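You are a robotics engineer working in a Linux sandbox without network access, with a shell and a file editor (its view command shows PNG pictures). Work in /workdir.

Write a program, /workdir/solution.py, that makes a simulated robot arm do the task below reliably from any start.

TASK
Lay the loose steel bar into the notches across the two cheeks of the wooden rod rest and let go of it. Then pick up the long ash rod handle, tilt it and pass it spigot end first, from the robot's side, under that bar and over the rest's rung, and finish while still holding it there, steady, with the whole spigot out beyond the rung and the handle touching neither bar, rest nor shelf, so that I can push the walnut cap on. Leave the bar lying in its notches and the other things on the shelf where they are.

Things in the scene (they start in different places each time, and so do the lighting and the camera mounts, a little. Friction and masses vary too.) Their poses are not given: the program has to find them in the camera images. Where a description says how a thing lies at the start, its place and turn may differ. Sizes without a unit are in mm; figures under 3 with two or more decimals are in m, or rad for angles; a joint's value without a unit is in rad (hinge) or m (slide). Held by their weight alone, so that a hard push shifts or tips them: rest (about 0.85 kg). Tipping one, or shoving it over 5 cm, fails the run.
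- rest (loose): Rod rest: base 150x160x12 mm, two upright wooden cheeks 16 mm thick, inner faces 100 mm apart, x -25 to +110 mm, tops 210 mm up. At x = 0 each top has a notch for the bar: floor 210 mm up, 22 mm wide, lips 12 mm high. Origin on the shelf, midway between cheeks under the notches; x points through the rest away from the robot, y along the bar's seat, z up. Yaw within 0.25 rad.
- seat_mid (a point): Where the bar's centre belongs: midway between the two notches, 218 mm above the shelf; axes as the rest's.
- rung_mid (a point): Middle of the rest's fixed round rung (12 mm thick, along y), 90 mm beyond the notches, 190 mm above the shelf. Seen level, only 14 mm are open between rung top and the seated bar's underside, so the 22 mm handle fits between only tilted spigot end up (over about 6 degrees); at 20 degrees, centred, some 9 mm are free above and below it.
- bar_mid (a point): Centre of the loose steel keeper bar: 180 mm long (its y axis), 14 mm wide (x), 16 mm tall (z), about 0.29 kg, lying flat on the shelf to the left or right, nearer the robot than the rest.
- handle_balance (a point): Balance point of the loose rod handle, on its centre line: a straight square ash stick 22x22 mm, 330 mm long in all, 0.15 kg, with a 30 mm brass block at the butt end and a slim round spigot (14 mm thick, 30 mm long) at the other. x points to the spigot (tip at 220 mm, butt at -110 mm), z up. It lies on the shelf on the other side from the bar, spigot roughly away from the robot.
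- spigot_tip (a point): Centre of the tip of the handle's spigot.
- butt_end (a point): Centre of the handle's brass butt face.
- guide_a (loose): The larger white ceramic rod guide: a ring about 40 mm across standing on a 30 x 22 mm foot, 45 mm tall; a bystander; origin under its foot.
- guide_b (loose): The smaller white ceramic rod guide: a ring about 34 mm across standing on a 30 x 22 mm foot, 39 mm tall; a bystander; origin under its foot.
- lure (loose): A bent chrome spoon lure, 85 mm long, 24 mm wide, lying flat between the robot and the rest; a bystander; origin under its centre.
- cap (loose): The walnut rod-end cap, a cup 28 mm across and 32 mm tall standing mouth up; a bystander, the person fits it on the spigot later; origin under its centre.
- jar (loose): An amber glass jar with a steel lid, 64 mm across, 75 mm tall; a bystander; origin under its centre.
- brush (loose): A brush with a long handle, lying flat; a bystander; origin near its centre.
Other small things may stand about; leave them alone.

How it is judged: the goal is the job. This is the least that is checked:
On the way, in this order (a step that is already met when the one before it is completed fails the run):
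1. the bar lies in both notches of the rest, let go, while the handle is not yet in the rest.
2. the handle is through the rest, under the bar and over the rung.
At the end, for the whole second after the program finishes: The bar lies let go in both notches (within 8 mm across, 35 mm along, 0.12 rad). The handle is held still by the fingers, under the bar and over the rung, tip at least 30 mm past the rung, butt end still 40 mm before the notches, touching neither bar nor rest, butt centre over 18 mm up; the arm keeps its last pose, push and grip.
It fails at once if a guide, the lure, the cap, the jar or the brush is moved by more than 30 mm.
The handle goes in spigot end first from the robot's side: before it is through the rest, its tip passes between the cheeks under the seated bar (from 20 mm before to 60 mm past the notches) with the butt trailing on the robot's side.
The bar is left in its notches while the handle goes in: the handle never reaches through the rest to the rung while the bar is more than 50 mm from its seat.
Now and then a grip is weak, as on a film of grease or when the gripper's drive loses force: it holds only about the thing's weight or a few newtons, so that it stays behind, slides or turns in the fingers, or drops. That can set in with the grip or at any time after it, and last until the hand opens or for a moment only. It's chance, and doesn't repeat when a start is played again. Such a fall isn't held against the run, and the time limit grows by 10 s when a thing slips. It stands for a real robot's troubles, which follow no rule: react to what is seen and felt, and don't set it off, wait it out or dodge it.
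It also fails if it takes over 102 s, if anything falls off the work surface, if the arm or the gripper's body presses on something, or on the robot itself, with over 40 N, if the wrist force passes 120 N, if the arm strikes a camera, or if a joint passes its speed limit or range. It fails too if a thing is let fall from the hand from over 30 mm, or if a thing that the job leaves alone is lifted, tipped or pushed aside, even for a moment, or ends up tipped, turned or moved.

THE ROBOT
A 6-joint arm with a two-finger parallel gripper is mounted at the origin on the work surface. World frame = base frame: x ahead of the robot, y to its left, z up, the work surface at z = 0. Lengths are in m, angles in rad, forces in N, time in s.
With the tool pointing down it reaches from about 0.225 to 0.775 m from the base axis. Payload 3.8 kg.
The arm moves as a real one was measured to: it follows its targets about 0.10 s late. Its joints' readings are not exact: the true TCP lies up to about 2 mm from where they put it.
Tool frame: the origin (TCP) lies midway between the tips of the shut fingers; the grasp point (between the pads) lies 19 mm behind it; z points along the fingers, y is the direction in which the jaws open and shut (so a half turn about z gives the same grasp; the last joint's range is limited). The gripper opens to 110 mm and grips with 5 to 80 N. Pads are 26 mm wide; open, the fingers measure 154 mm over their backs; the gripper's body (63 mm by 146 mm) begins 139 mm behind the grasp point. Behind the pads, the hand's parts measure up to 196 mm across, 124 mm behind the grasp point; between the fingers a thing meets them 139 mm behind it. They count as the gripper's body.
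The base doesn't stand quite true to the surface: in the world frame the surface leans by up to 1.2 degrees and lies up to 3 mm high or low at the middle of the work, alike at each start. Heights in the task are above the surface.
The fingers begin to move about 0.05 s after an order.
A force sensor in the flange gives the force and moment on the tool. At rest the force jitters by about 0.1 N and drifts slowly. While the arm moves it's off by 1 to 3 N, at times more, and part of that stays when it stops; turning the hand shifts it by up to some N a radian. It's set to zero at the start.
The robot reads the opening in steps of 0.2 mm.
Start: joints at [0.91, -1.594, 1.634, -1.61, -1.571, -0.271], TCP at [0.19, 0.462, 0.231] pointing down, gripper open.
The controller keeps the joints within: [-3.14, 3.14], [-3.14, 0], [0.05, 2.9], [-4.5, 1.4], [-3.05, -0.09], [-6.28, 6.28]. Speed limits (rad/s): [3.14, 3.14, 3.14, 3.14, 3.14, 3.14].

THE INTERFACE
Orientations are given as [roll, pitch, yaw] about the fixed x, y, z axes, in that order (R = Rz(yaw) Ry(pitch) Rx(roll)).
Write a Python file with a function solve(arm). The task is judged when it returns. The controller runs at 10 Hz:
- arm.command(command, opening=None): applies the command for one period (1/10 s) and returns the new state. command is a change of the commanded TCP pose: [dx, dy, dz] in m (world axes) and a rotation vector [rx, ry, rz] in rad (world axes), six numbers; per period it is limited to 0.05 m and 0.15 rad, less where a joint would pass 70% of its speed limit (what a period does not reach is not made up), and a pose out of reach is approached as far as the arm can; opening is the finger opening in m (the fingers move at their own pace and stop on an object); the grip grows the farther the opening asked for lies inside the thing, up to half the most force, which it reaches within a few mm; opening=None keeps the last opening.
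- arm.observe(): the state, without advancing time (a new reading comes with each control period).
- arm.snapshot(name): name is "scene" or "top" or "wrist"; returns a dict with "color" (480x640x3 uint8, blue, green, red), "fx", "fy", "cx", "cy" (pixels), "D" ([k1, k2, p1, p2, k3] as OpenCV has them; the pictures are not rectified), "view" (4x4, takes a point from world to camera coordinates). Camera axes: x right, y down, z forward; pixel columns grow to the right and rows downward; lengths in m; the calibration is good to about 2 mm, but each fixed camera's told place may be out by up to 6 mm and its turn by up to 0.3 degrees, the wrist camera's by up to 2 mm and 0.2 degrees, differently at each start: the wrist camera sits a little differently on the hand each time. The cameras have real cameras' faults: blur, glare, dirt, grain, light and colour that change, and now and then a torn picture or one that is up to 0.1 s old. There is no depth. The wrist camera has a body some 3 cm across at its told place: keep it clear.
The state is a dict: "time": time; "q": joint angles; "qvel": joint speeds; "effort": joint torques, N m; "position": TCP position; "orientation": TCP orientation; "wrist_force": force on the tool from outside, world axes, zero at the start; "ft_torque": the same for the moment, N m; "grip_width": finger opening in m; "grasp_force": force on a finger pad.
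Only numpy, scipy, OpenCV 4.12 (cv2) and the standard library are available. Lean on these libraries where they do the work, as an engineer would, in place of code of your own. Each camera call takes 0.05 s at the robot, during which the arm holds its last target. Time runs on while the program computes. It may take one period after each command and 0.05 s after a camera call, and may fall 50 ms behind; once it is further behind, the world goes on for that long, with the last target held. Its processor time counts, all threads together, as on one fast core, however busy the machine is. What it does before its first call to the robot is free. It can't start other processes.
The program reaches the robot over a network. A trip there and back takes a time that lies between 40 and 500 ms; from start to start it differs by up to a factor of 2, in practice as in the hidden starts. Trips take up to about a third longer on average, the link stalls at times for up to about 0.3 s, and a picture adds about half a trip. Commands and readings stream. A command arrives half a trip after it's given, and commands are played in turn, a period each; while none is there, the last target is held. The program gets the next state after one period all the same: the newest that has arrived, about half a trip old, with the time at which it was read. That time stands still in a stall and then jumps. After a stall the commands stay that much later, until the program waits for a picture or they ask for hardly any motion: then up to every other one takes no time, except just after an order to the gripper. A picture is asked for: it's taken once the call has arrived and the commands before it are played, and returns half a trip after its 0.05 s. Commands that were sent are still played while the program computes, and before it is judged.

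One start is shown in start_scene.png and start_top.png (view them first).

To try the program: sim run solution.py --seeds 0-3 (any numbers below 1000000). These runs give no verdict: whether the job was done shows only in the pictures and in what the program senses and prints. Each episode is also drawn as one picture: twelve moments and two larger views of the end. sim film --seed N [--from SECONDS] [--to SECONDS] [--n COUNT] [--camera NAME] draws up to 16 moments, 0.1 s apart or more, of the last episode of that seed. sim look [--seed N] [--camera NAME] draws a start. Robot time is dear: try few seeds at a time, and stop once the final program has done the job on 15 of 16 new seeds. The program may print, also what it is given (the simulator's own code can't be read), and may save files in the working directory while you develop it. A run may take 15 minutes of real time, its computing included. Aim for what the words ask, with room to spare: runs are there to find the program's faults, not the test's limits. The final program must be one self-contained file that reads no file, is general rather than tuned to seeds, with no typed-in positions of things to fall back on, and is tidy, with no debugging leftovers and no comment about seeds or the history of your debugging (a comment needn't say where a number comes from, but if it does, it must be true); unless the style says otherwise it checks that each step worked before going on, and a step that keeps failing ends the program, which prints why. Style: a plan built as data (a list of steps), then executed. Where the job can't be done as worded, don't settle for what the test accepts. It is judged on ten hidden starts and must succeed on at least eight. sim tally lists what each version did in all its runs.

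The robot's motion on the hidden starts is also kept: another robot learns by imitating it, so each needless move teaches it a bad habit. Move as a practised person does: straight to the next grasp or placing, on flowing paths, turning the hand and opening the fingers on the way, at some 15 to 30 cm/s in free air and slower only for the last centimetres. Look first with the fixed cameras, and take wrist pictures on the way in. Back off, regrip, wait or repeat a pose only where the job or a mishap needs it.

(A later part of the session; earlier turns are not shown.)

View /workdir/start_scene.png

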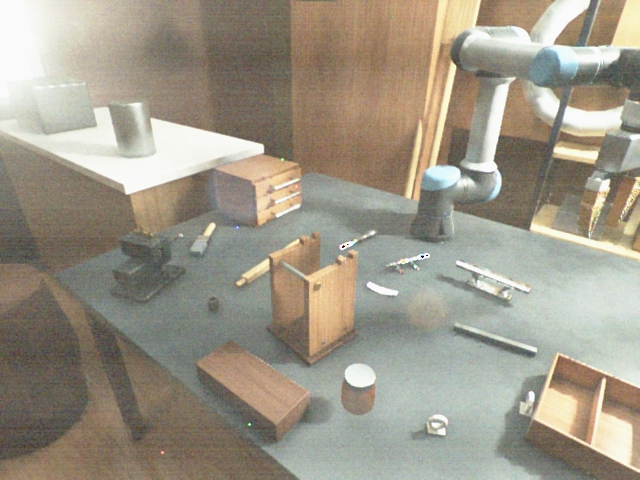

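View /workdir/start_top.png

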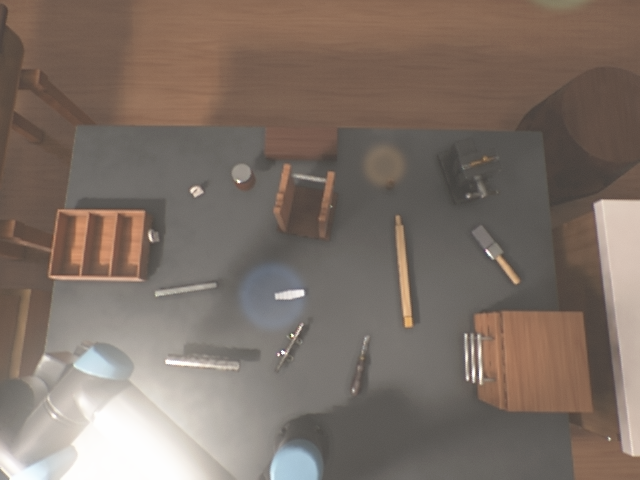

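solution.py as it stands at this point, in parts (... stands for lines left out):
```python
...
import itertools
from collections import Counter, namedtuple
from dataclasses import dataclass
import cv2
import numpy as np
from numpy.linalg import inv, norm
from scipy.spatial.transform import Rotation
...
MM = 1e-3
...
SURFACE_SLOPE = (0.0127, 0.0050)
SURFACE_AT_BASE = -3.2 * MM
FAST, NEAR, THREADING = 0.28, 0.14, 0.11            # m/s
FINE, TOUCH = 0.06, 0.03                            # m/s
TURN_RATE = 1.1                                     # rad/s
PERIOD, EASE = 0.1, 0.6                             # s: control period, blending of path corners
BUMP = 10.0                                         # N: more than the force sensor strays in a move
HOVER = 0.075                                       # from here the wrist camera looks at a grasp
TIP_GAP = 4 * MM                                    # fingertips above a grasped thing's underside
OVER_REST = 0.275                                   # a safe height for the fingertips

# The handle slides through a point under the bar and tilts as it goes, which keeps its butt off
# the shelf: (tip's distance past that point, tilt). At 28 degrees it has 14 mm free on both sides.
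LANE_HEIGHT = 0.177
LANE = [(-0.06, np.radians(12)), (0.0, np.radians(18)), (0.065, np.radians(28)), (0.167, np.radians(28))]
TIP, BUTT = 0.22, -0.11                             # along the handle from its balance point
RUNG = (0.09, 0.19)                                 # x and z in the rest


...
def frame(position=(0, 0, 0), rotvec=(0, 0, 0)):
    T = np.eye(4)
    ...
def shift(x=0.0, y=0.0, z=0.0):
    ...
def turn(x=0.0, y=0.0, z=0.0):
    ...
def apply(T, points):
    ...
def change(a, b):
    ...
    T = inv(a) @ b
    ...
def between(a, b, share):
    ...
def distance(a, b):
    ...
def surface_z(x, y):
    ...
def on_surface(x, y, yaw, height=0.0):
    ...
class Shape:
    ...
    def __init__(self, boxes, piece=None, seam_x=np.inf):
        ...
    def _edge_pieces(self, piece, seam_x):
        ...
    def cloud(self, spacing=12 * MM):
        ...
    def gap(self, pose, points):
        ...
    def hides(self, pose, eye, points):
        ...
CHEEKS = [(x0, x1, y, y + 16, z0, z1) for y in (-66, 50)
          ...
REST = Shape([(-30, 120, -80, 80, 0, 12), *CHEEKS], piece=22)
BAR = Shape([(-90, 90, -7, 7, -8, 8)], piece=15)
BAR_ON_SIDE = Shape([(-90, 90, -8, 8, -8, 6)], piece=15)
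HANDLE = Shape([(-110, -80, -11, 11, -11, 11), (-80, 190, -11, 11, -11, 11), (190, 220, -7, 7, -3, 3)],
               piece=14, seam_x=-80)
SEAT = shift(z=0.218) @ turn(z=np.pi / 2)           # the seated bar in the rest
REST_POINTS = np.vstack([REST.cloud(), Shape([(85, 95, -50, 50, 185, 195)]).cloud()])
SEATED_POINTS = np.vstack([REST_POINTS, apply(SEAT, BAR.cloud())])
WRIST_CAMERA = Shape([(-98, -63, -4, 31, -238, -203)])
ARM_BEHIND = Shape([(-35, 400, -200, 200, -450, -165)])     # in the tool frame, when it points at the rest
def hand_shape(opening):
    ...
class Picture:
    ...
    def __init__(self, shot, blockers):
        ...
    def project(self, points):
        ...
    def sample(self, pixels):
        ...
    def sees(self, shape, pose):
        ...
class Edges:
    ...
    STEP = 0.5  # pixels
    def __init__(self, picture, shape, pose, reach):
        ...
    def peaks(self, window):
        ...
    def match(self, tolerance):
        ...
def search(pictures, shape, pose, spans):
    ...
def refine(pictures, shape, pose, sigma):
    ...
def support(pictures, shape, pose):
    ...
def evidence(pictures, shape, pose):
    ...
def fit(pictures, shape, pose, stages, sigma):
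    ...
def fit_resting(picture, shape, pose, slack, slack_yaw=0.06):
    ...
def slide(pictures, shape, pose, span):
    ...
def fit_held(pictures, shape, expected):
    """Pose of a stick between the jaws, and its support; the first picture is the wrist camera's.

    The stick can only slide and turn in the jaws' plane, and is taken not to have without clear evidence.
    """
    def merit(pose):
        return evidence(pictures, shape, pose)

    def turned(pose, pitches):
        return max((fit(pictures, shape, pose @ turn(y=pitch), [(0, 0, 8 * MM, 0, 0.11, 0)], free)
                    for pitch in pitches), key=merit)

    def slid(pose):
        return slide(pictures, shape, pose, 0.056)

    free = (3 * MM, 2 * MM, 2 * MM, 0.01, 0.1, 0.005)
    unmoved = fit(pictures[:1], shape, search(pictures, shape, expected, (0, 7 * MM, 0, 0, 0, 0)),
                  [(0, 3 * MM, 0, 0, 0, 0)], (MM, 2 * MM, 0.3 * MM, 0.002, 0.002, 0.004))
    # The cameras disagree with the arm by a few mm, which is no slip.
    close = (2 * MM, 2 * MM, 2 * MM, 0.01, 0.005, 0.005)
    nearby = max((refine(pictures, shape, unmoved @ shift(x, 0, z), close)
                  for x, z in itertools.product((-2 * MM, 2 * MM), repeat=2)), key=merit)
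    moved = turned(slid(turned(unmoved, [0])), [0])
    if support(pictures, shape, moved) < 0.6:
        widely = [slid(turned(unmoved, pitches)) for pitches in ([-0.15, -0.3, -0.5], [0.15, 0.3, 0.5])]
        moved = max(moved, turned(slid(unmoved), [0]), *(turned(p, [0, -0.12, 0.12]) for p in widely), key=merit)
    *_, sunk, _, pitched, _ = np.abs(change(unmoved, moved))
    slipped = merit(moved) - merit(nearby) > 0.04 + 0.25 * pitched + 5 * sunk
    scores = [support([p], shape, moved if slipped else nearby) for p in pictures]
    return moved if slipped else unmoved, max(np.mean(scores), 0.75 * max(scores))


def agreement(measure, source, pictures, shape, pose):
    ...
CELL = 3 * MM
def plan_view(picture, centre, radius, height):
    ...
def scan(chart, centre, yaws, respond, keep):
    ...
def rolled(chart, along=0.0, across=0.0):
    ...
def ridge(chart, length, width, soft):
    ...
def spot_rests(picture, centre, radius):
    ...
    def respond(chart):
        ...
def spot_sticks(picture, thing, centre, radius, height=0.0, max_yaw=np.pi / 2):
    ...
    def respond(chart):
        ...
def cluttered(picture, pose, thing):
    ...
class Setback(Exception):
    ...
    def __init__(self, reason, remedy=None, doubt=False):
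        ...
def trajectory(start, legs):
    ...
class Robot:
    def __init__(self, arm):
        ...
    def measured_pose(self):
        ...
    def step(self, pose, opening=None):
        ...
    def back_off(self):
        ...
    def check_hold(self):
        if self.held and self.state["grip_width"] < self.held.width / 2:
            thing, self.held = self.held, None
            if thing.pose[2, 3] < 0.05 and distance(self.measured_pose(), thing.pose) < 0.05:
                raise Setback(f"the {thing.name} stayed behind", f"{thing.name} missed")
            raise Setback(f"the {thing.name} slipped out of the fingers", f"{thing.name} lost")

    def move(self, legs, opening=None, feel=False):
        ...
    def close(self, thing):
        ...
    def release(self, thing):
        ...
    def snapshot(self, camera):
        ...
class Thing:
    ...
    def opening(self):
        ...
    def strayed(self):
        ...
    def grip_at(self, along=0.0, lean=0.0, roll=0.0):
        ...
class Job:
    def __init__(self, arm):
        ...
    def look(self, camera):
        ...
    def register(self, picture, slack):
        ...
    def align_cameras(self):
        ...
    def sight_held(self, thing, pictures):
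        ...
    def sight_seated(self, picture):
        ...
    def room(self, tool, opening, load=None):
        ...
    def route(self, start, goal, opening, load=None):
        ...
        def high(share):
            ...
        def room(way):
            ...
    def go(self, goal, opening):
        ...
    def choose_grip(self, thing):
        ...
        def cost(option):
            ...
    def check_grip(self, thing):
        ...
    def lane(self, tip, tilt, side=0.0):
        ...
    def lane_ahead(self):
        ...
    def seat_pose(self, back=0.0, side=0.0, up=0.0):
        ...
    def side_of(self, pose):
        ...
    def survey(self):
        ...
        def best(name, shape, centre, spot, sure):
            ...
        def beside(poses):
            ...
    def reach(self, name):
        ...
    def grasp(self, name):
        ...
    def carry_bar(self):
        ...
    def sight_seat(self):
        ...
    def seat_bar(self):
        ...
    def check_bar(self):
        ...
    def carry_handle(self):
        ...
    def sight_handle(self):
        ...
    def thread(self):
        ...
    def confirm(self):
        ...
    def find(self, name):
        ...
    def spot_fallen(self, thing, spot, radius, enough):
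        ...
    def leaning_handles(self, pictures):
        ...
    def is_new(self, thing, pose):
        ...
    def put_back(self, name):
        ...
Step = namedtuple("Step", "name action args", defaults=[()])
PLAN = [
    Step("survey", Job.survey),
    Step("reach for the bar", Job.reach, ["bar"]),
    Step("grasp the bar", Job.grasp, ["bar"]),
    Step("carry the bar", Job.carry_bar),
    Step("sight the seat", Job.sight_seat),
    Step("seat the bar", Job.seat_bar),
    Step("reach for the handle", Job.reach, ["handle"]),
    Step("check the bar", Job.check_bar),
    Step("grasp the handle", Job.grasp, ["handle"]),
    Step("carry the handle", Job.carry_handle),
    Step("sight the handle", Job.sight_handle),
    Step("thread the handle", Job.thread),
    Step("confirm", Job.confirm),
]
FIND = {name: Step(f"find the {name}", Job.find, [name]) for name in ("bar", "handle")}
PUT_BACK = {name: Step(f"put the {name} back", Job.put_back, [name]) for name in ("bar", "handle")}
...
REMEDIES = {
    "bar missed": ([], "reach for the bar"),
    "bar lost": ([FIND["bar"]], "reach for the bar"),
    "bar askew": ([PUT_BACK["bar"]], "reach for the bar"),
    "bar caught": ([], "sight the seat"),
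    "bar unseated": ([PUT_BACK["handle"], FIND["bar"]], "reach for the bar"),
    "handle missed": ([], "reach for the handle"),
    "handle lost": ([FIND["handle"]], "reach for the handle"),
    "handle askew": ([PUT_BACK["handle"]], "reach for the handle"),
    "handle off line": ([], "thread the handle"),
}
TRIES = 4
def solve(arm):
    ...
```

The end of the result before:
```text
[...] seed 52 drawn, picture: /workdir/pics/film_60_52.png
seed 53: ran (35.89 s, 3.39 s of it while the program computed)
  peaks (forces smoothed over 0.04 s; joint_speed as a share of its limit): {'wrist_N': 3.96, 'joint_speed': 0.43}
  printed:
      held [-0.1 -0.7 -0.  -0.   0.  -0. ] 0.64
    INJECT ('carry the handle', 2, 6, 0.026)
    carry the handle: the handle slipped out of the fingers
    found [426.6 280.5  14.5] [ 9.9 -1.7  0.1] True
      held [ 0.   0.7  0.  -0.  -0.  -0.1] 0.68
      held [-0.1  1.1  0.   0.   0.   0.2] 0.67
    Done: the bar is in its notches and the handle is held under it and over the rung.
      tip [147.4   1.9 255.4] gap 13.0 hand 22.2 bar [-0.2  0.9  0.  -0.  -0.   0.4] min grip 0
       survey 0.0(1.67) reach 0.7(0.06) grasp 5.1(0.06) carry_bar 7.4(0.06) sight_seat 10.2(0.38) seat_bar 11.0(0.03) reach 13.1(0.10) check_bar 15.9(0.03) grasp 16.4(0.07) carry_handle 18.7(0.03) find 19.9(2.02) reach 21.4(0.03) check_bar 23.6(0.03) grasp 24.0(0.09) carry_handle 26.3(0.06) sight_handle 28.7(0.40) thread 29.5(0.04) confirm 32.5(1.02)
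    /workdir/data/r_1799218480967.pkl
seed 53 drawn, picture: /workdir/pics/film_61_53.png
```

```bash
cd /workdir; sed -i 's/distance(self.measured_pose(), thing.pose) < 0.05/distance(self.measured_pose(), thing.pose) < 0.09/; s/    if support(pictures, shape, moved) < 0.6:/    if max(support(pictures, shape, pose) for pose in (moved, nearby)) < 0.58:/' solution.py; sed -n '/^def fit_held/,/^CELL/p;/^# -* job/,$p' solution.py; awk 'length>120' solution.py; python3 -m pyflakes solution.py; wc -l solution.py
```

```bash
cd /workdir; sim film --seed 51 --from 26 --to 35 --n 16 --camera scene
```

```text
def fit_held(pictures, shape, expected):
    """Pose of a stick between the jaws, and its support; the first picture is the wrist camera's.

    The stick can only slide and turn in the jaws' plane, and is taken not to have without clear evidence.
    """
    def merit(pose):
        return evidence(pictures, shape, pose)

    def turned(pose, pitches):
        return max((fit(pictures, shape, pose @ turn(y=pitch), [(0, 0, 8 * MM, 0, 0.11, 0)], free)
                    for pitch in pitches), key=merit)

    def slid(pose):
        return slide(pictures, shape, pose, 0.056)

    free = (3 * MM, 2 * MM, 2 * MM, 0.01, 0.1, 0.005)
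    unmoved = fit(pictures[:1], shape, search(pictures, shape, expected, (0, 7 * MM, 0, 0, 0, 0)),
                  [(0, 3 * MM, 0, 0, 0, 0)], (MM, 2 * MM, 0.3 * MM, 0.002, 0.002, 0.004))
    # The cameras disagree with the arm by a few mm, which is no slip.
    close = (2 * MM, 2 * MM, 2 * MM, 0.01, 0.005, 0.005)
    nearby = max((refine(pictures, shape, unmoved @ shift(x, 0, z), close)
                  for x, z in itertools.product((-2 * MM, 2 * MM), repeat=2)), key=merit)
    moved = turned(slid(turned(unmoved, [0])), [0])
    if max(support(pictures, shape, pose) for pose in (moved, nearby)) < 0.58:
        widely = [slid(turned(unmoved, pitches)) for pitches in ([-0.15, -0.3, -0.5], [0.15, 0.3, 0.5])]
        moved = max(moved, turned(slid(unmoved), [0]), *(turned(p, [0, -0.12, 0.12]) for p in widely), key=merit)
    *_, sunk, _, pitched, _ = np.abs(change(unmoved, moved))
    slipped = merit(moved) - merit(nearby) > 0.04 + 0.25 * pitched + 5 * sunk
    scores = [support([p], shape, moved if slipped else nearby) for p in pictures]
    return moved if slipped else unmoved, max(np.mean(scores), 0.75 * max(scores))


def agreement(measure, source, pictures, shape, pose):
    """A measure summed over all pictures for a thing found in one, allowing for the cameras' errors."""
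    return sum(measure([p], shape, pose if p is source else fit_resting(p, shape, pose, 0.016, 0.03))
               for p in pictures)


CELL = 3 * MM
# ----------------------------------------------------------------------------------------- job

@dataclass(eq=False)
class Thing:
    name: str
    shape: Shape
    width: float
    tint: tuple                 # the mix of picture channels in which it stands out
    pose: np.ndarray = None     # where it last lay
    home: np.ndarray = None     # where it lay at the start, a place known to be free
    grip: np.ndarray = None     # the tool in the thing's frame

    @property
    def opening(self):
        return self.width + 0.026

    @property
    def strayed(self):
        return self.home is not None and distance(self.pose, self.home) > 0.03

    def grip_at(self, along=0.0, lean=0.0, roll=0.0):
        """The tool in the thing's frame once the jaws have shut. A slanted hand stays a little higher."""
        height = self.shape.lo[0, 2] + TIP_GAP + 0.011 * abs(np.sin(lean)) + self.width * abs(np.sin(roll))
        return shift(along, 0, height) @ turn(y=np.pi + lean)


class Job:
    def __init__(self, arm):
        self.robot = Robot(arm)
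        self.things = {"bar": Thing("bar", BAR, 0.014, (1, 0, 0)),
                       "handle": Thing("handle", HANDLE, 0.022, (0.5, 1, 0))}
        self.bar, self.handle = self.things.values()
        self.rest = None
        self.seated = False
        self.first = {}         # the fixed cameras' pictures of the start
        self.rest_as_seen = {}  # the rest's pose in each of those pictures
        self.amend = {}         # corrections that make a fixed camera agree with the wrist camera

    # Seeing

    def look(self, camera):
        shot = self.robot.snapshot(camera)
        blockers = [(hand_shape(self.robot.state["grip_width"]), self.robot.pose)]
        if self.rest is not None:
            blockers.append((REST, self.rest))
        if self.seated:
            blockers.append((self.bar.shape, self.bar.pose))
        picture = Picture(shot, blockers)
        picture.view = picture.view @ self.amend.get(camera, np.eye(4))
        return picture

    def register(self, picture, slack):
        """The rest's pose as this picture has it, in all six freedoms."""
        seen = fit_resting(picture, REST, self.rest, slack, 0.02)
        seen = refine([picture], REST, seen, (0.01, 0.01, 0.004, 0.003, 0.003, 0.01))
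        return seen if support([picture], REST, seen) > 0.42 else self.rest

    def align_cameras(self):
        """Correct the fixed cameras' told poses by the rest, which the wrist camera has measured."""
        if not self.amend:
            self.amend = {camera: seen @ inv(self.rest) for camera, seen in self.rest_as_seen.items()}

    def sight_held(self, thing, pictures):
        """Update the grip from the pictures; returns how far the thing has slid and turned."""
        expected = self.robot.pose @ inv(thing.grip)
        pose, score = fit_held(pictures, thing.shape, expected)
        if score < 0.45:
            raise Setback(f"the {thing.name} is not clearly seen in the fingers", f"{thing.name} askew", doubt=True)
        thing.grip = inv(pose) @ self.robot.pose
        slip = change(expected, pose)
        return np.hypot(slip[0], slip[2]), abs(slip[4])

    def sight_seated(self, picture):
        """True if the picture shows the bar in both notches."""
        seat, shape = self.rest @ SEAT, self.bar.shape
        pose = fit([picture], shape, seat, [(0, 0.012, 0, 0, 0, 0.08), (0.035, 0, 0, 0, 0, 0)],
                   (0.02, 0.01, 0.5 * MM, 0.002, 0.002, 0.05))
        along, across, *_, yaw = np.abs(change(seat, pose))
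        self.seated = along < 0.03 and across + 0.058 * yaw < 7 * MM and support([picture], shape, pose) > 0.42
        if self.seated:
            self.bar.pose = pose
        return self.seated

    # Keeping clear of the rest

    def room(self, tool, opening, load=None):
        """Least distance from the rest to the hand, and to the thing it carries, at a tool pose."""
        points = SEATED_POINTS if self.seated else REST_POINTS
        tool = inv(self.rest) @ tool
        parts = [(hand_shape(opening), tool), (WRIST_CAMERA, tool)]
        if load:
            parts.append((load.shape, tool @ inv(load.grip)))
        return min(shape.gap(pose, points) for shape, pose in parts)

    def route(self, start, goal, opening, load=None):
        """Legs to the goal: straight, or else the least detour that clears the rest."""
        def high(share):
            pose = between(start, goal, share)
            return shift(z=max(0, OVER_REST - pose[2, 3])) @ pose

        def room(way):
            poses = [between(a, b, s) for a, b in zip([start, *way], way)
                     for s in np.linspace(0, 1, 2 + int(distance(a, b) / 0.025))[1:]]
            return min([1.0] + [self.room(p, opening, load) for p in poses
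                                if norm((p - self.rest)[:2, 3]) < (0.4 if load else 0.27)])

        wanted = min(0.025, 0.8 * min(self.room(p, opening, load) for p in (start, goal)))
        aside = self.rest @ shift(-0.08) @ inv(self.rest) @ start
        ways = [[goal], *([high(s), goal] for s in (0.25, 0.45, 0.7)), [aside, goal], [high(0), high(1), goal]]
        way = next((w for w in ways if room(w) > wanted), None) or max(ways, key=room)
        return [(pose, FAST) for pose in way]

    def go(self, goal, opening):
        """Move the empty hand, first drawing it back if it is down at a thing."""
        start, legs = self.robot.pose, []
        if start[2, 3] < 0.05 or self.room(start, opening) < 0.04:
            start = start @ shift(z=-0.045)
            legs.append((start, NEAR))
        self.robot.move(legs + self.route(start, goal, opening), opening)

    def choose_grip(self, thing):
        """Tool pose of the most upright and best balanced grasp that keeps clear of other things."""
        alongs = np.arange(-5, 6) * 0.015
        crowded = {a for a in alongs if thing.strayed and thing.pose[2, 3] < 0.05
                   and cluttered(self.first["top"], thing.pose @ shift(a), thing)}

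        def cost(option):
            way, along, lean, roll = option
            turning = way * thing.pose[:3, 0] @ self.robot.pose[:3, 0]
            towards_tip = thing is self.handle and (along > 0 or lean > 0)
            return (abs(along) / 0.03 + abs(lean) / 0.3 + abs(roll) / 0.15 + 0.3 * turning
                    + 2 * towards_tip + 4 * (way * along in crowded))

        options = itertools.product((1, -1) if thing is self.bar else (1,), alongs,
                                    np.arange(-3, 4) * 0.2, np.arange(-3, 4) * 0.14)
        for way, along, lean, roll in sorted(options, key=cost):
            pose, grip = thing.pose @ turn(z=np.arccos(way)), thing.grip_at(along, lean, roll)
            tool = pose @ turn(x=roll) @ grip
            if all(self.room(tool @ shift(z=-back), thing.opening) > 7 * MM for back in (0, 0.04, HOVER)):
                thing.grip = grip
                return tool
        raise Setback(f"the {thing.name} lies where the hand cannot get at it")

    def check_grip(self, thing):
        """Make sure that, as the thing is held, the hand will be clear of the rest at the goal."""
        if thing is self.bar:
            workable = abs(thing.grip[0, 3]) < 0.035 and self.room(self.seat_pose(), thing.opening) > 4 * MM
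        else:
            workable = self.room(self.lane(*LANE[-1]), thing.width) > 5 * MM
        if not workable:
            raise Setback(f"as the {thing.name} is held, the hand would meet the rest", f"{thing.name} askew")

    def lane(self, tip, tilt, side=0.0):
        """Tool pose for the handle on its way through the rest."""
        return self.rest @ shift(0, side, LANE_HEIGHT) @ turn(y=-tilt) @ shift(tip - TIP) @ self.handle.grip

    def lane_ahead(self):
        """Splits LANE into the part that the handle's tip has passed and the part still to come."""
        tip = apply(inv(self.rest) @ self.robot.pose @ inv(self.handle.grip), (TIP, 0, 0))
        if tip[2] < LANE_HEIGHT - 0.03 or abs(tip[1]) > 0.05 or tip[0] < LANE[0][0] + 0.02:
            return [], LANE
        passed = sum(s * np.cos(tilt) < tip[0] for s, tilt in LANE[:-1])
        return LANE[:passed], LANE[passed:]

    def seat_pose(self, back=0.0, side=0.0, up=0.0):
        """Tool pose for the bar at or near its seat, whichever way round needs less turning."""
        bar = self.rest @ shift(-back, side, up) @ SEAT
        if bar[:3, 0] @ self.robot.pose[:3, 0] > 0:
            bar = bar @ turn(z=np.pi)
        return bar @ self.bar.grip

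    def side_of(self, pose):
        """Which side of the rest the pose is on, from -1 (right) to 1 (left)."""
        return float(np.clip((inv(self.rest) @ pose)[1, 3] / 0.25, -1, 1))

    # Steps of the plan

    def survey(self):
        """Find rest, handle and bar with the fixed cameras."""
        self.rest = None
        self.first = {camera: self.look(camera) for camera in ("top", "scene")}
        pictures = list(self.first.values())

        def best(name, shape, centre, spot, sure):
            rated = []
            for picture in pictures:
                rated += [(agreement(support, picture, pictures, shape, pose), picture, pose)
                          for pose in spot(picture) if support([picture], shape, pose) > 0.45]
                if rated and max(r[0] for r in rated) > sure:
                    break
            rated = [r for r in rated if r[0] > 0.9]
            if not rated:
                raise Setback(f"the {name} is not to be seen")
            return max(rated, key=lambda r: r[0] - norm(r[2][:2, 3] - centre))[2]

        def beside(poses):
            return [p for p in poses if 0.12 < abs(p[1, 3]) < 0.48 and p[0, 3] < rest[0, 3]]

        far, near = (0.65, 0), (0.42, 0)
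        rest = best("rest", REST, far, lambda p: spot_rests(p, far, 0.3), 1.05)
        handle = best("handle", HANDLE, near, lambda p: beside(spot_sticks(p, self.handle, near, 0.5, 0, 0.6)), 1.15)
        across = (near[0], -np.copysign(0.3, handle[1, 3]))
        bar = best("bar", BAR, across, lambda p: beside(spot_sticks(p, self.bar, across, 0.24)), 1.35)
        self.rest, self.handle.pose, self.bar.pose = rest, handle, bar
        self.rest_as_seen = {camera: self.register(picture, 0.018) for camera, picture in self.first.items()}

    def reach(self, name):
        """Bring the open hand to just above the thing."""
        thing = self.things[name]
        self.go(self.choose_grip(thing) @ shift(z=-HOVER), thing.opening)

    def grasp(self, name):
        thing = self.things[name]
        picture = self.look("wrist")
        shapes = (BAR, BAR_ON_SIDE) if thing is self.bar and thing.strayed else (thing.shape,)
        fits = [(shape, fit_resting(picture, shape, thing.pose, 0.024)) for shape in shapes]
        thing.shape, pose = max(fits, key=lambda f: support([picture], *f))
        if support([picture], thing.shape, pose) < (0.42 if thing.strayed else 0.52):
            raise Setback(f"the wrist camera does not find the {name}", f"{name} lost", doubt=True)
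        thing.pose = pose
        if thing.home is None:
            thing.home = pose
        goal = self.choose_grip(thing)
        if not self.robot.move([(goal @ shift(z=-0.022), NEAR), (goal, FINE)], feel=True):
            raise Setback(f"the fingers met something on the way down to the {name}", f"{name} lost")
        if not self.robot.close(thing):
            self.robot.release(thing)
            raise Setback(f"the grip on the {name} is not firm", f"{name} missed")
        self.check_grip(thing)

    def carry_bar(self):
        """Bring the bar to just before and above the notches, where the wrist camera sees them."""
        lifted = shift(z=0.04) @ self.robot.pose
        legs = [(lifted, NEAR)]
        if lifted[2, 3] < 0.2:
            legs += self.route(lifted, self.seat_pose(0.10, 0.06 * self.side_of(lifted), 0.025), 0.014, self.bar)
        self.robot.move(legs + [(self.seat_pose(0.045, 0, 0.035), NEAR)])

    def sight_seat(self):
        """Measure notches and bar in one wrist picture, so that the camera's own error cancels."""
        wrist = self.look("wrist")
        wrist.blockers.append((self.bar.shape, self.robot.pose @ inv(self.bar.grip)))
        rest = fit_resting(wrist, REST, self.rest, 0.022, 0.04)
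        if support([wrist], REST, rest) < 0.45:
            raise Setback("the wrist camera does not find the rest")
        self.rest = rest
        self.align_cameras()
        self.sight_held(self.bar, [wrist, self.look("scene")])
        self.check_grip(self.bar)

    def seat_bar(self):
        hover = self.robot.pose
        legs = [(self.seat_pose(up=0.03), NEAR), (self.seat_pose(up=0.016), FINE), (self.seat_pose(), TOUCH)]
        if not self.robot.move(legs, feel=True) and self.robot.pose[2, 3] - self.seat_pose()[2, 3] > 5 * MM:
            self.robot.move([(self.seat_pose(up=0.03), FINE), (hover, NEAR)])
            raise Setback("the bar met the rest above the notches' floor", "bar caught")
        self.robot.release(self.bar)
        self.bar.pose, self.seated = self.rest @ SEAT, True

    def check_bar(self):
        if not any(self.sight_seated(self.look(camera)) for camera in ("top", "scene")):
            raise Setback("the bar is not in its notches", "bar lost", doubt=True)

    def carry_handle(self):
        """Bring the handle to the start of the lane, or into the lane if it leant on the rung."""
        passed, ahead = self.lane_ahead()
        if passed:
            tip = apply(inv(self.rest) @ self.handle.pose, (TIP, 0, 0))[0]
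            self.robot.move([(self.lane(tip / np.cos(ahead[0][1]), ahead[0][1]), FINE)])
            return
        lifted = shift(z=0.06) @ self.robot.pose
        near = self.lane(-0.085, np.radians(9), 0.12 * self.side_of(lifted))
        self.robot.move([(lifted, NEAR), *self.route(lifted, near, 0.022, self.handle), (self.lane(*LANE[0]), 0.2)])

    def sight_handle(self):
        slid, turned = self.sight_held(self.handle, [self.look("wrist"), self.look("scene")])
        if slid > 0.035 or turned > 0.12:
            raise Setback("the handle has shifted in the fingers", "handle askew")
        self.check_grip(self.handle)

    def thread(self):
        passed, ahead = self.lane_ahead()
        if not passed and distance(self.robot.pose, self.lane(*ahead[0])) < 5 * MM:
            ahead = ahead[1:]
        if not self.robot.move([(self.lane(*place), THREADING) for place in ahead], feel=True):
            raise Setback("the handle met something on its way in", "handle askew")

    def confirm(self):
        """Check that bar and handle are as asked, and that the handle is not creeping."""
        top, scene, wrist = (self.look(camera) for camera in ("top", "scene", "wrist"))
        top.blockers.append((ARM_BEHIND, self.robot.pose))
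        wrist.blockers.append((HANDLE, self.robot.pose @ inv(self.handle.grip)))
        seen = self.register(wrist, 0.012)
        if distance(seen, self.rest) > 7 * MM:
            self.rest = seen
        wrist.view = wrist.view @ seen @ inv(self.rest)
        slid, turned = self.sight_held(self.handle, [wrist, scene, top])
        if not (self.sight_seated(wrist) or self.sight_seated(top)):
            self.seated = True      # until it is found, the bar is kept clear of as if it lay there
            raise Setback("the bar has left its notches", "bar unseated", doubt=True)
        self.check_grip(self.handle)
        handle = inv(self.rest) @ self.robot.pose @ inv(self.handle.grip)
        if apply(handle, (TIP, 0, 0))[0] < RUNG[0] + 0.042 or HANDLE.gap(handle, SEATED_POINTS) < 6 * MM:
            raise Setback("the handle is not far enough in or not clear enough", "handle off line")
        if slid > 0.012 or turned > 0.04:
            raise Setback("the handle is moving in the fingers")
        if self.robot.state["grasp_force"] < 4:
            raise Setback("the grip has gone slack", "handle askew")

    # Steps of the remedies

    def find(self, name):
        """Look for a thing that has left the hand: from here, or else with the arm out of the way."""
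        thing, robot = self.things[name], self.robot
        if thing is self.bar:
            self.seated = False
        if robot.pose[2, 3] < HOVER:
            self.go(shift(z=HOVER - robot.pose[2, 3]) @ robot.pose, thing.opening)
        elif thing is self.bar and self.room(robot.pose, thing.opening) < 0.04:
            robot.move([(shift(z=0.025) @ robot.pose, NEAR)])     # shut fingers may be standing on the bar
        robot.release(thing)
        spot = robot.pose[:2, 3].copy()
        if self.spot_fallen(thing, spot, 0.3, 0.62):
            return
        bearing = np.copysign(1.0, spot[1])
        self.go(turn(z=bearing) @ shift(0.42, 0, OVER_REST) @ turn(y=np.pi), thing.opening)
        if not self.spot_fallen(thing, spot, 0.42, 0.5):
            raise Setback(f"the {name} is not to be found")

    def spot_fallen(self, thing, spot, radius, enough):
        shape = thing.shape
        top, scene, wrist = pictures = [self.look(camera) for camera in ("top", "scene", "wrist")]
        if self.amend and distance(seen := self.register(scene, 0.025), self.rest) > 4 * MM:
            self.rest = seen
        if thing is self.bar and (self.sight_seated(wrist) or self.sight_seated(top)):
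            return True
        found = []
        for picture in (top, wrist):
            poses = [fit_resting(picture, shape, thing.pose, 0.024), *spot_sticks(picture, thing, spot, radius)]
            if thing is self.bar:
                poses += spot_sticks(picture, thing, self.rest[:2, 3], 0.17, height=0.214)
            found += [(picture, fit_resting(picture, shape, slide([picture], shape, pose, 0.1), 4 * MM, 0.02))
                      for pose in poses if support([picture], shape, pose) > 0.45]
        if thing is self.handle:
            found += [(wrist, pose) for pose in self.leaning_handles(pictures)]
        rated = [(agreement(evidence, picture, pictures, shape, pose), pose)
                 for picture, pose in found if support([picture], shape, pose) > enough and self.is_new(thing, pose)]
        if rated:
            thing.pose = max(rated, key=lambda r: r[0])[1]
        return bool(rated)

    def leaning_handles(self, pictures):
        """Fits of the handle with its butt on the shelf and its other end on the rung."""
        stages = [(0, 0.03, 0, 0, 0, 0.12), (0, 0, 6 * MM, 0, 0.04, 0), (0.02, 0, 0, 0, 0, 0)]
        for tilt in np.radians([36, 39, 42, 46]):
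            from_butt = RUNG[1] / np.sin(tilt) + 0.004 / np.tan(tilt)
            pose = self.rest @ shift(RUNG[0], 0, RUNG[1]) @ turn(y=-tilt) @ shift(-from_butt - BUTT, 0, 0.015)
            yield fit(pictures, HANDLE, pose, stages, (0.01, 0.01, 0.003, 0.02, 0.03, 0.05))

    def is_new(self, thing, pose):
        """False for a look-alike, which was there from the start."""
        first = self.first["top"]
        return (thing.home is None or distance(pose, thing.home) < 0.05 or pose[2, 3] > 0.05
                or support([first], thing.shape, fit_resting(first, thing.shape, pose, 0.012, 0.02)) < 0.52)

    def put_back(self, name):
        """Lay a badly held thing down where it first lay, to take it afresh."""
        thing, robot = self.things[name], self.robot
        legs = [(shift(z=0.05 if robot.pose[2, 3] < 0.05 else 0) @ robot.pose, NEAR)]
        if thing is self.handle:
            legs += [(self.lane(*place), THREADING) for place in self.lane_ahead()[0][::-1]]
        home = thing.home
        if thing is self.bar and home[:3, 0] @ robot.pose[:3, 0] > 0:
            home = home @ turn(z=np.pi)
        lean = np.clip(np.arcsin(-thing.grip[0, 2]), -0.6, 0.6)
        goal = home @ thing.grip_at(thing.grip[0, 3], lean)
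        robot.move(legs + self.route(legs[-1][0], shift(z=0.07) @ goal, thing.width, thing))
        robot.move([(shift(z=0.015) @ goal, FINE), (shift(z=MM) @ goal, TOUCH)], feel=True)
        robot.release(thing)
        thing.pose = home


Step = namedtuple("Step", "name action args", defaults=[()])

PLAN = [
    Step("survey", Job.survey),
    Step("reach for the bar", Job.reach, ["bar"]),
    Step("grasp the bar", Job.grasp, ["bar"]),
    Step("carry the bar", Job.carry_bar),
    Step("sight the seat", Job.sight_seat),
    Step("seat the bar", Job.seat_bar),
    Step("reach for the handle", Job.reach, ["handle"]),
    Step("check the bar", Job.check_bar),
    Step("grasp the handle", Job.grasp, ["handle"]),
    Step("carry the handle", Job.carry_handle),
    Step("sight the handle", Job.sight_handle),
    Step("thread the handle", Job.thread),
    Step("confirm", Job.confirm),
]

FIND = {name: Step(f"find the {name}", Job.find, [name]) for name in ("bar", "handle")}
PUT_BACK = {name: Step(f"put the {name} back", Job.put_back, [name]) for name in ("bar", "handle")}

# Remedy: the steps to insert, and the step at which the plan goes on.
REMEDIES = {
    "bar missed": ([], "reach for the bar"),
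    "bar lost": ([FIND["bar"]], "reach for the bar"),
    "bar askew": ([PUT_BACK["bar"]], "reach for the bar"),
    "bar caught": ([], "sight the seat"),
    "bar unseated": ([PUT_BACK["handle"], FIND["bar"]], "reach for the bar"),
    "handle missed": ([], "reach for the handle"),
    "handle lost": ([FIND["handle"]], "reach for the handle"),
    "handle askew": ([PUT_BACK["handle"]], "reach for the handle"),
    "handle off line": ([], "thread the handle"),
}
TRIES = 4


def solve(arm):
    job = Job(arm)
    names = [step.name for step in PLAN]
    bar_steps = PLAN[names.index("reach for the bar"):names.index("reach for the handle")]
    queue, failures = list(PLAN), Counter()
    while queue:
        step = queue.pop(0)
        if job.seated and step in bar_steps:    # the bar fell into its notches
            continue
        try:
            step.action(job, *step.args)
        except Setback as setback:
            failures[step.name] += 1
            print(f"{step.name}: {setback}")
            if failures[step.name] >= TRIES:
                print(f"Stopped: '{step.name}' failed {TRIES} times.")
                return
            if setback.remedy and not (setback.doubt and failures[step.name] % 2):
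                extra, resume = REMEDIES[setback.remedy]
                queue = extra + PLAN[names.index(resume):]
            else:
                queue.insert(0, step)
    print("Done: the bar is in its notches and the handle is held under it and over the rung.")
961 solution.py
```

```text
picture: /workdir/pics/part_0_51.png
```

View /workdir/pics/part_0_51.png

```bash
cd /workdir; python3 - <<'E'
s=open('solution.py').read()
def rep(a,b,new):
    global s
    i=s.index(a); j=s.index(b,i); s=s[:i]+new+s[j:]
def sub(a,b):
    global s
    assert s.count(a)==1,a
    s=s.replace(a,b)
rep('        legs = [(shift(z=0.05 if','        home = thing.home\n','''        lift = 0.05 if distance(robot.pose, thing.pose) < 0.09 else 0.0
        passed = self.lane_ahead()[0] if thing is self.handle else []
        legs = [(self.lane(*place), THREADING) for place in passed[::-1]] or [(shift(z=lift) @ robot.pose, NEAR)]
''')
sub('''        self.rest = None
        self.first = {camera: self.look''','''        self.first = {camera: self.look''')
sub('''        if self.robot.state["grasp_force"] < 4:''','''        self.robot.step(self.robot.pose)
        self.robot.check_hold()
        if self.robot.state["grasp_force"] < 4:''')
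sub('''        far, near = (0.65, 0), (0.42, 0)
''','''        far, near = (0.65, 0), (0.42, 0)    # middles of the areas that are searched
''')
sub('it has 14 mm free on both sides.','about 14 mm are free either side.')
sub('''rated += [(agreement(support, picture, pictures, shape, pose), picture, pose)''','''rated += [(agreement(support, picture, pictures, shape, pose), pose)''')
sub('norm(r[2][:2, 3] - centre))[2]','norm(r[1][:2, 3] - centre))[1]')
sub('''        def best(name, shape, centre, spot, sure):
''','''        def best(name, shape, centre, spot, sure):
            """The candidate best borne out by both cameras; the second is only searched if unsure."""
''')
open('solution.py','w').write(s)
E
export OPENBLAS_NUM_THREADS=1; awk 'length>120' solution.py; grep -c '^$' solution.py; grep -E '^(def|class) ' solution.py | sort | uniq -d; python3 dev/t9.py | grep -vc FIND; sim run solution.py --seeds 1000-1007
```

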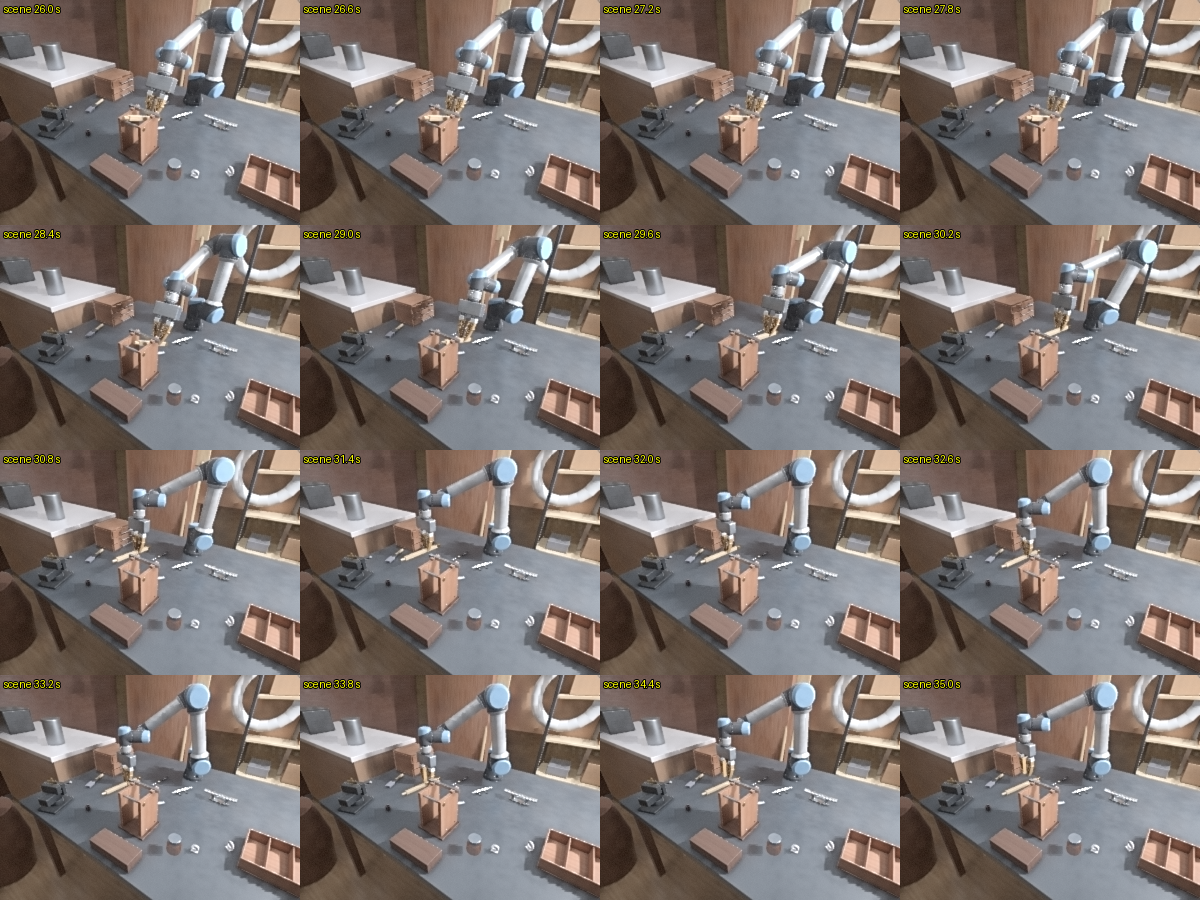

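```text
162
47
seed 1000: ran (25.95 s, 1.39 s of it while the program computed)
  peaks (forces smoothed over 0.04 s; joint_speed as a share of its limit): {'wrist_N': 3.1, 'joint_speed': 0.41}
  printed:
    Done: the bar is in its notches and the handle is held under it and over the rung.
seed 1001: ran (25.37 s, 1.59 s of it while the program computed)
  peaks (forces smoothed over 0.04 s; joint_speed as a share of its limit): {'wrist_N': 4.72, 'joint_speed': 0.3}
  printed:
    Done: the bar is in its notches and the handle is held under it and over the rung.
seed 1002: ran (27.07 s, 1.32 s of it while the program computed)
  peaks (forces smoothed over 0.04 s; joint_speed as a share of its limit): {'wrist_N': 3.37, 'joint_speed': 0.45}
  printed:
    Done: the bar is in its notches and the handle is held under it and over the rung.
seed 1003: ran (27.08 s, 1.11 s of it while the program computed)
  peaks (forces smoothed over 0.04 s; joint_speed as a share of its limit): {'wrist_N': 3.73, 'joint_speed': 0.43}
  printed:
    Done: the bar is in its notches and the handle is held under it and over the rung.
seed 1004: ran (27.95 s, 1.12 s of it while the program computed)
  peaks (forces smoothed over 0.04 s; joint_speed as a share of its limit): {'wrist_N': 3.97, 'joint_speed': 0.43}
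  printed:
    Done: the bar is in its notches and the handle is held under it and over the rung.
seed 1005: ran (27.43 s, 1.31 s of it while the program computed)
  peaks (forces smoothed over 0.04 s; joint_speed as a share of its limit): {'wrist_N': 3.27, 'joint_speed': 0.36}
  printed:
    Done: the bar is in its notches and the handle is held under it and over the rung.
seed 1006: ran (28.42 s, 1.45 s of it while the program computed)
  peaks (forces smoothed over 0.04 s; joint_speed as a share of its limit): {'wrist_N': 3.31, 'joint_speed': 0.4}
  printed:
    Done: the bar is in its notches and the handle is held under it and over the rung.
seed 1007: ran (25.99 s, 1.07 s of it while the program computed)
  peaks (forces smoothed over 0.04 s; joint_speed as a share of its limit): {'wrist_N': 4.03, 'joint_speed': 0.39}
  printed:
    Done: the bar is in its notches and the handle is held under it and over the rung.
seed 1000 drawn, picture: /workdir/pics/film_69_1000.png
seed 1001 drawn, picture: /workdir/pics/film_69_1001.png
seed 1002 drawn, picture: /workdir/pics/film_69_1002.png
seed 1003 drawn, picture: /workdir/pics/film_69_1003.png
seed 1004 drawn, picture: /workdir/pics/film_69_1004.png
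seed 1005 drawn, picture: /workdir/pics/film_69_1005.png
seed 1006 drawn, picture: /workdir/pics/film_69_1006.png
seed 1007 drawn, picture: /workdir/pics/film_69_1007.png
8 run
```

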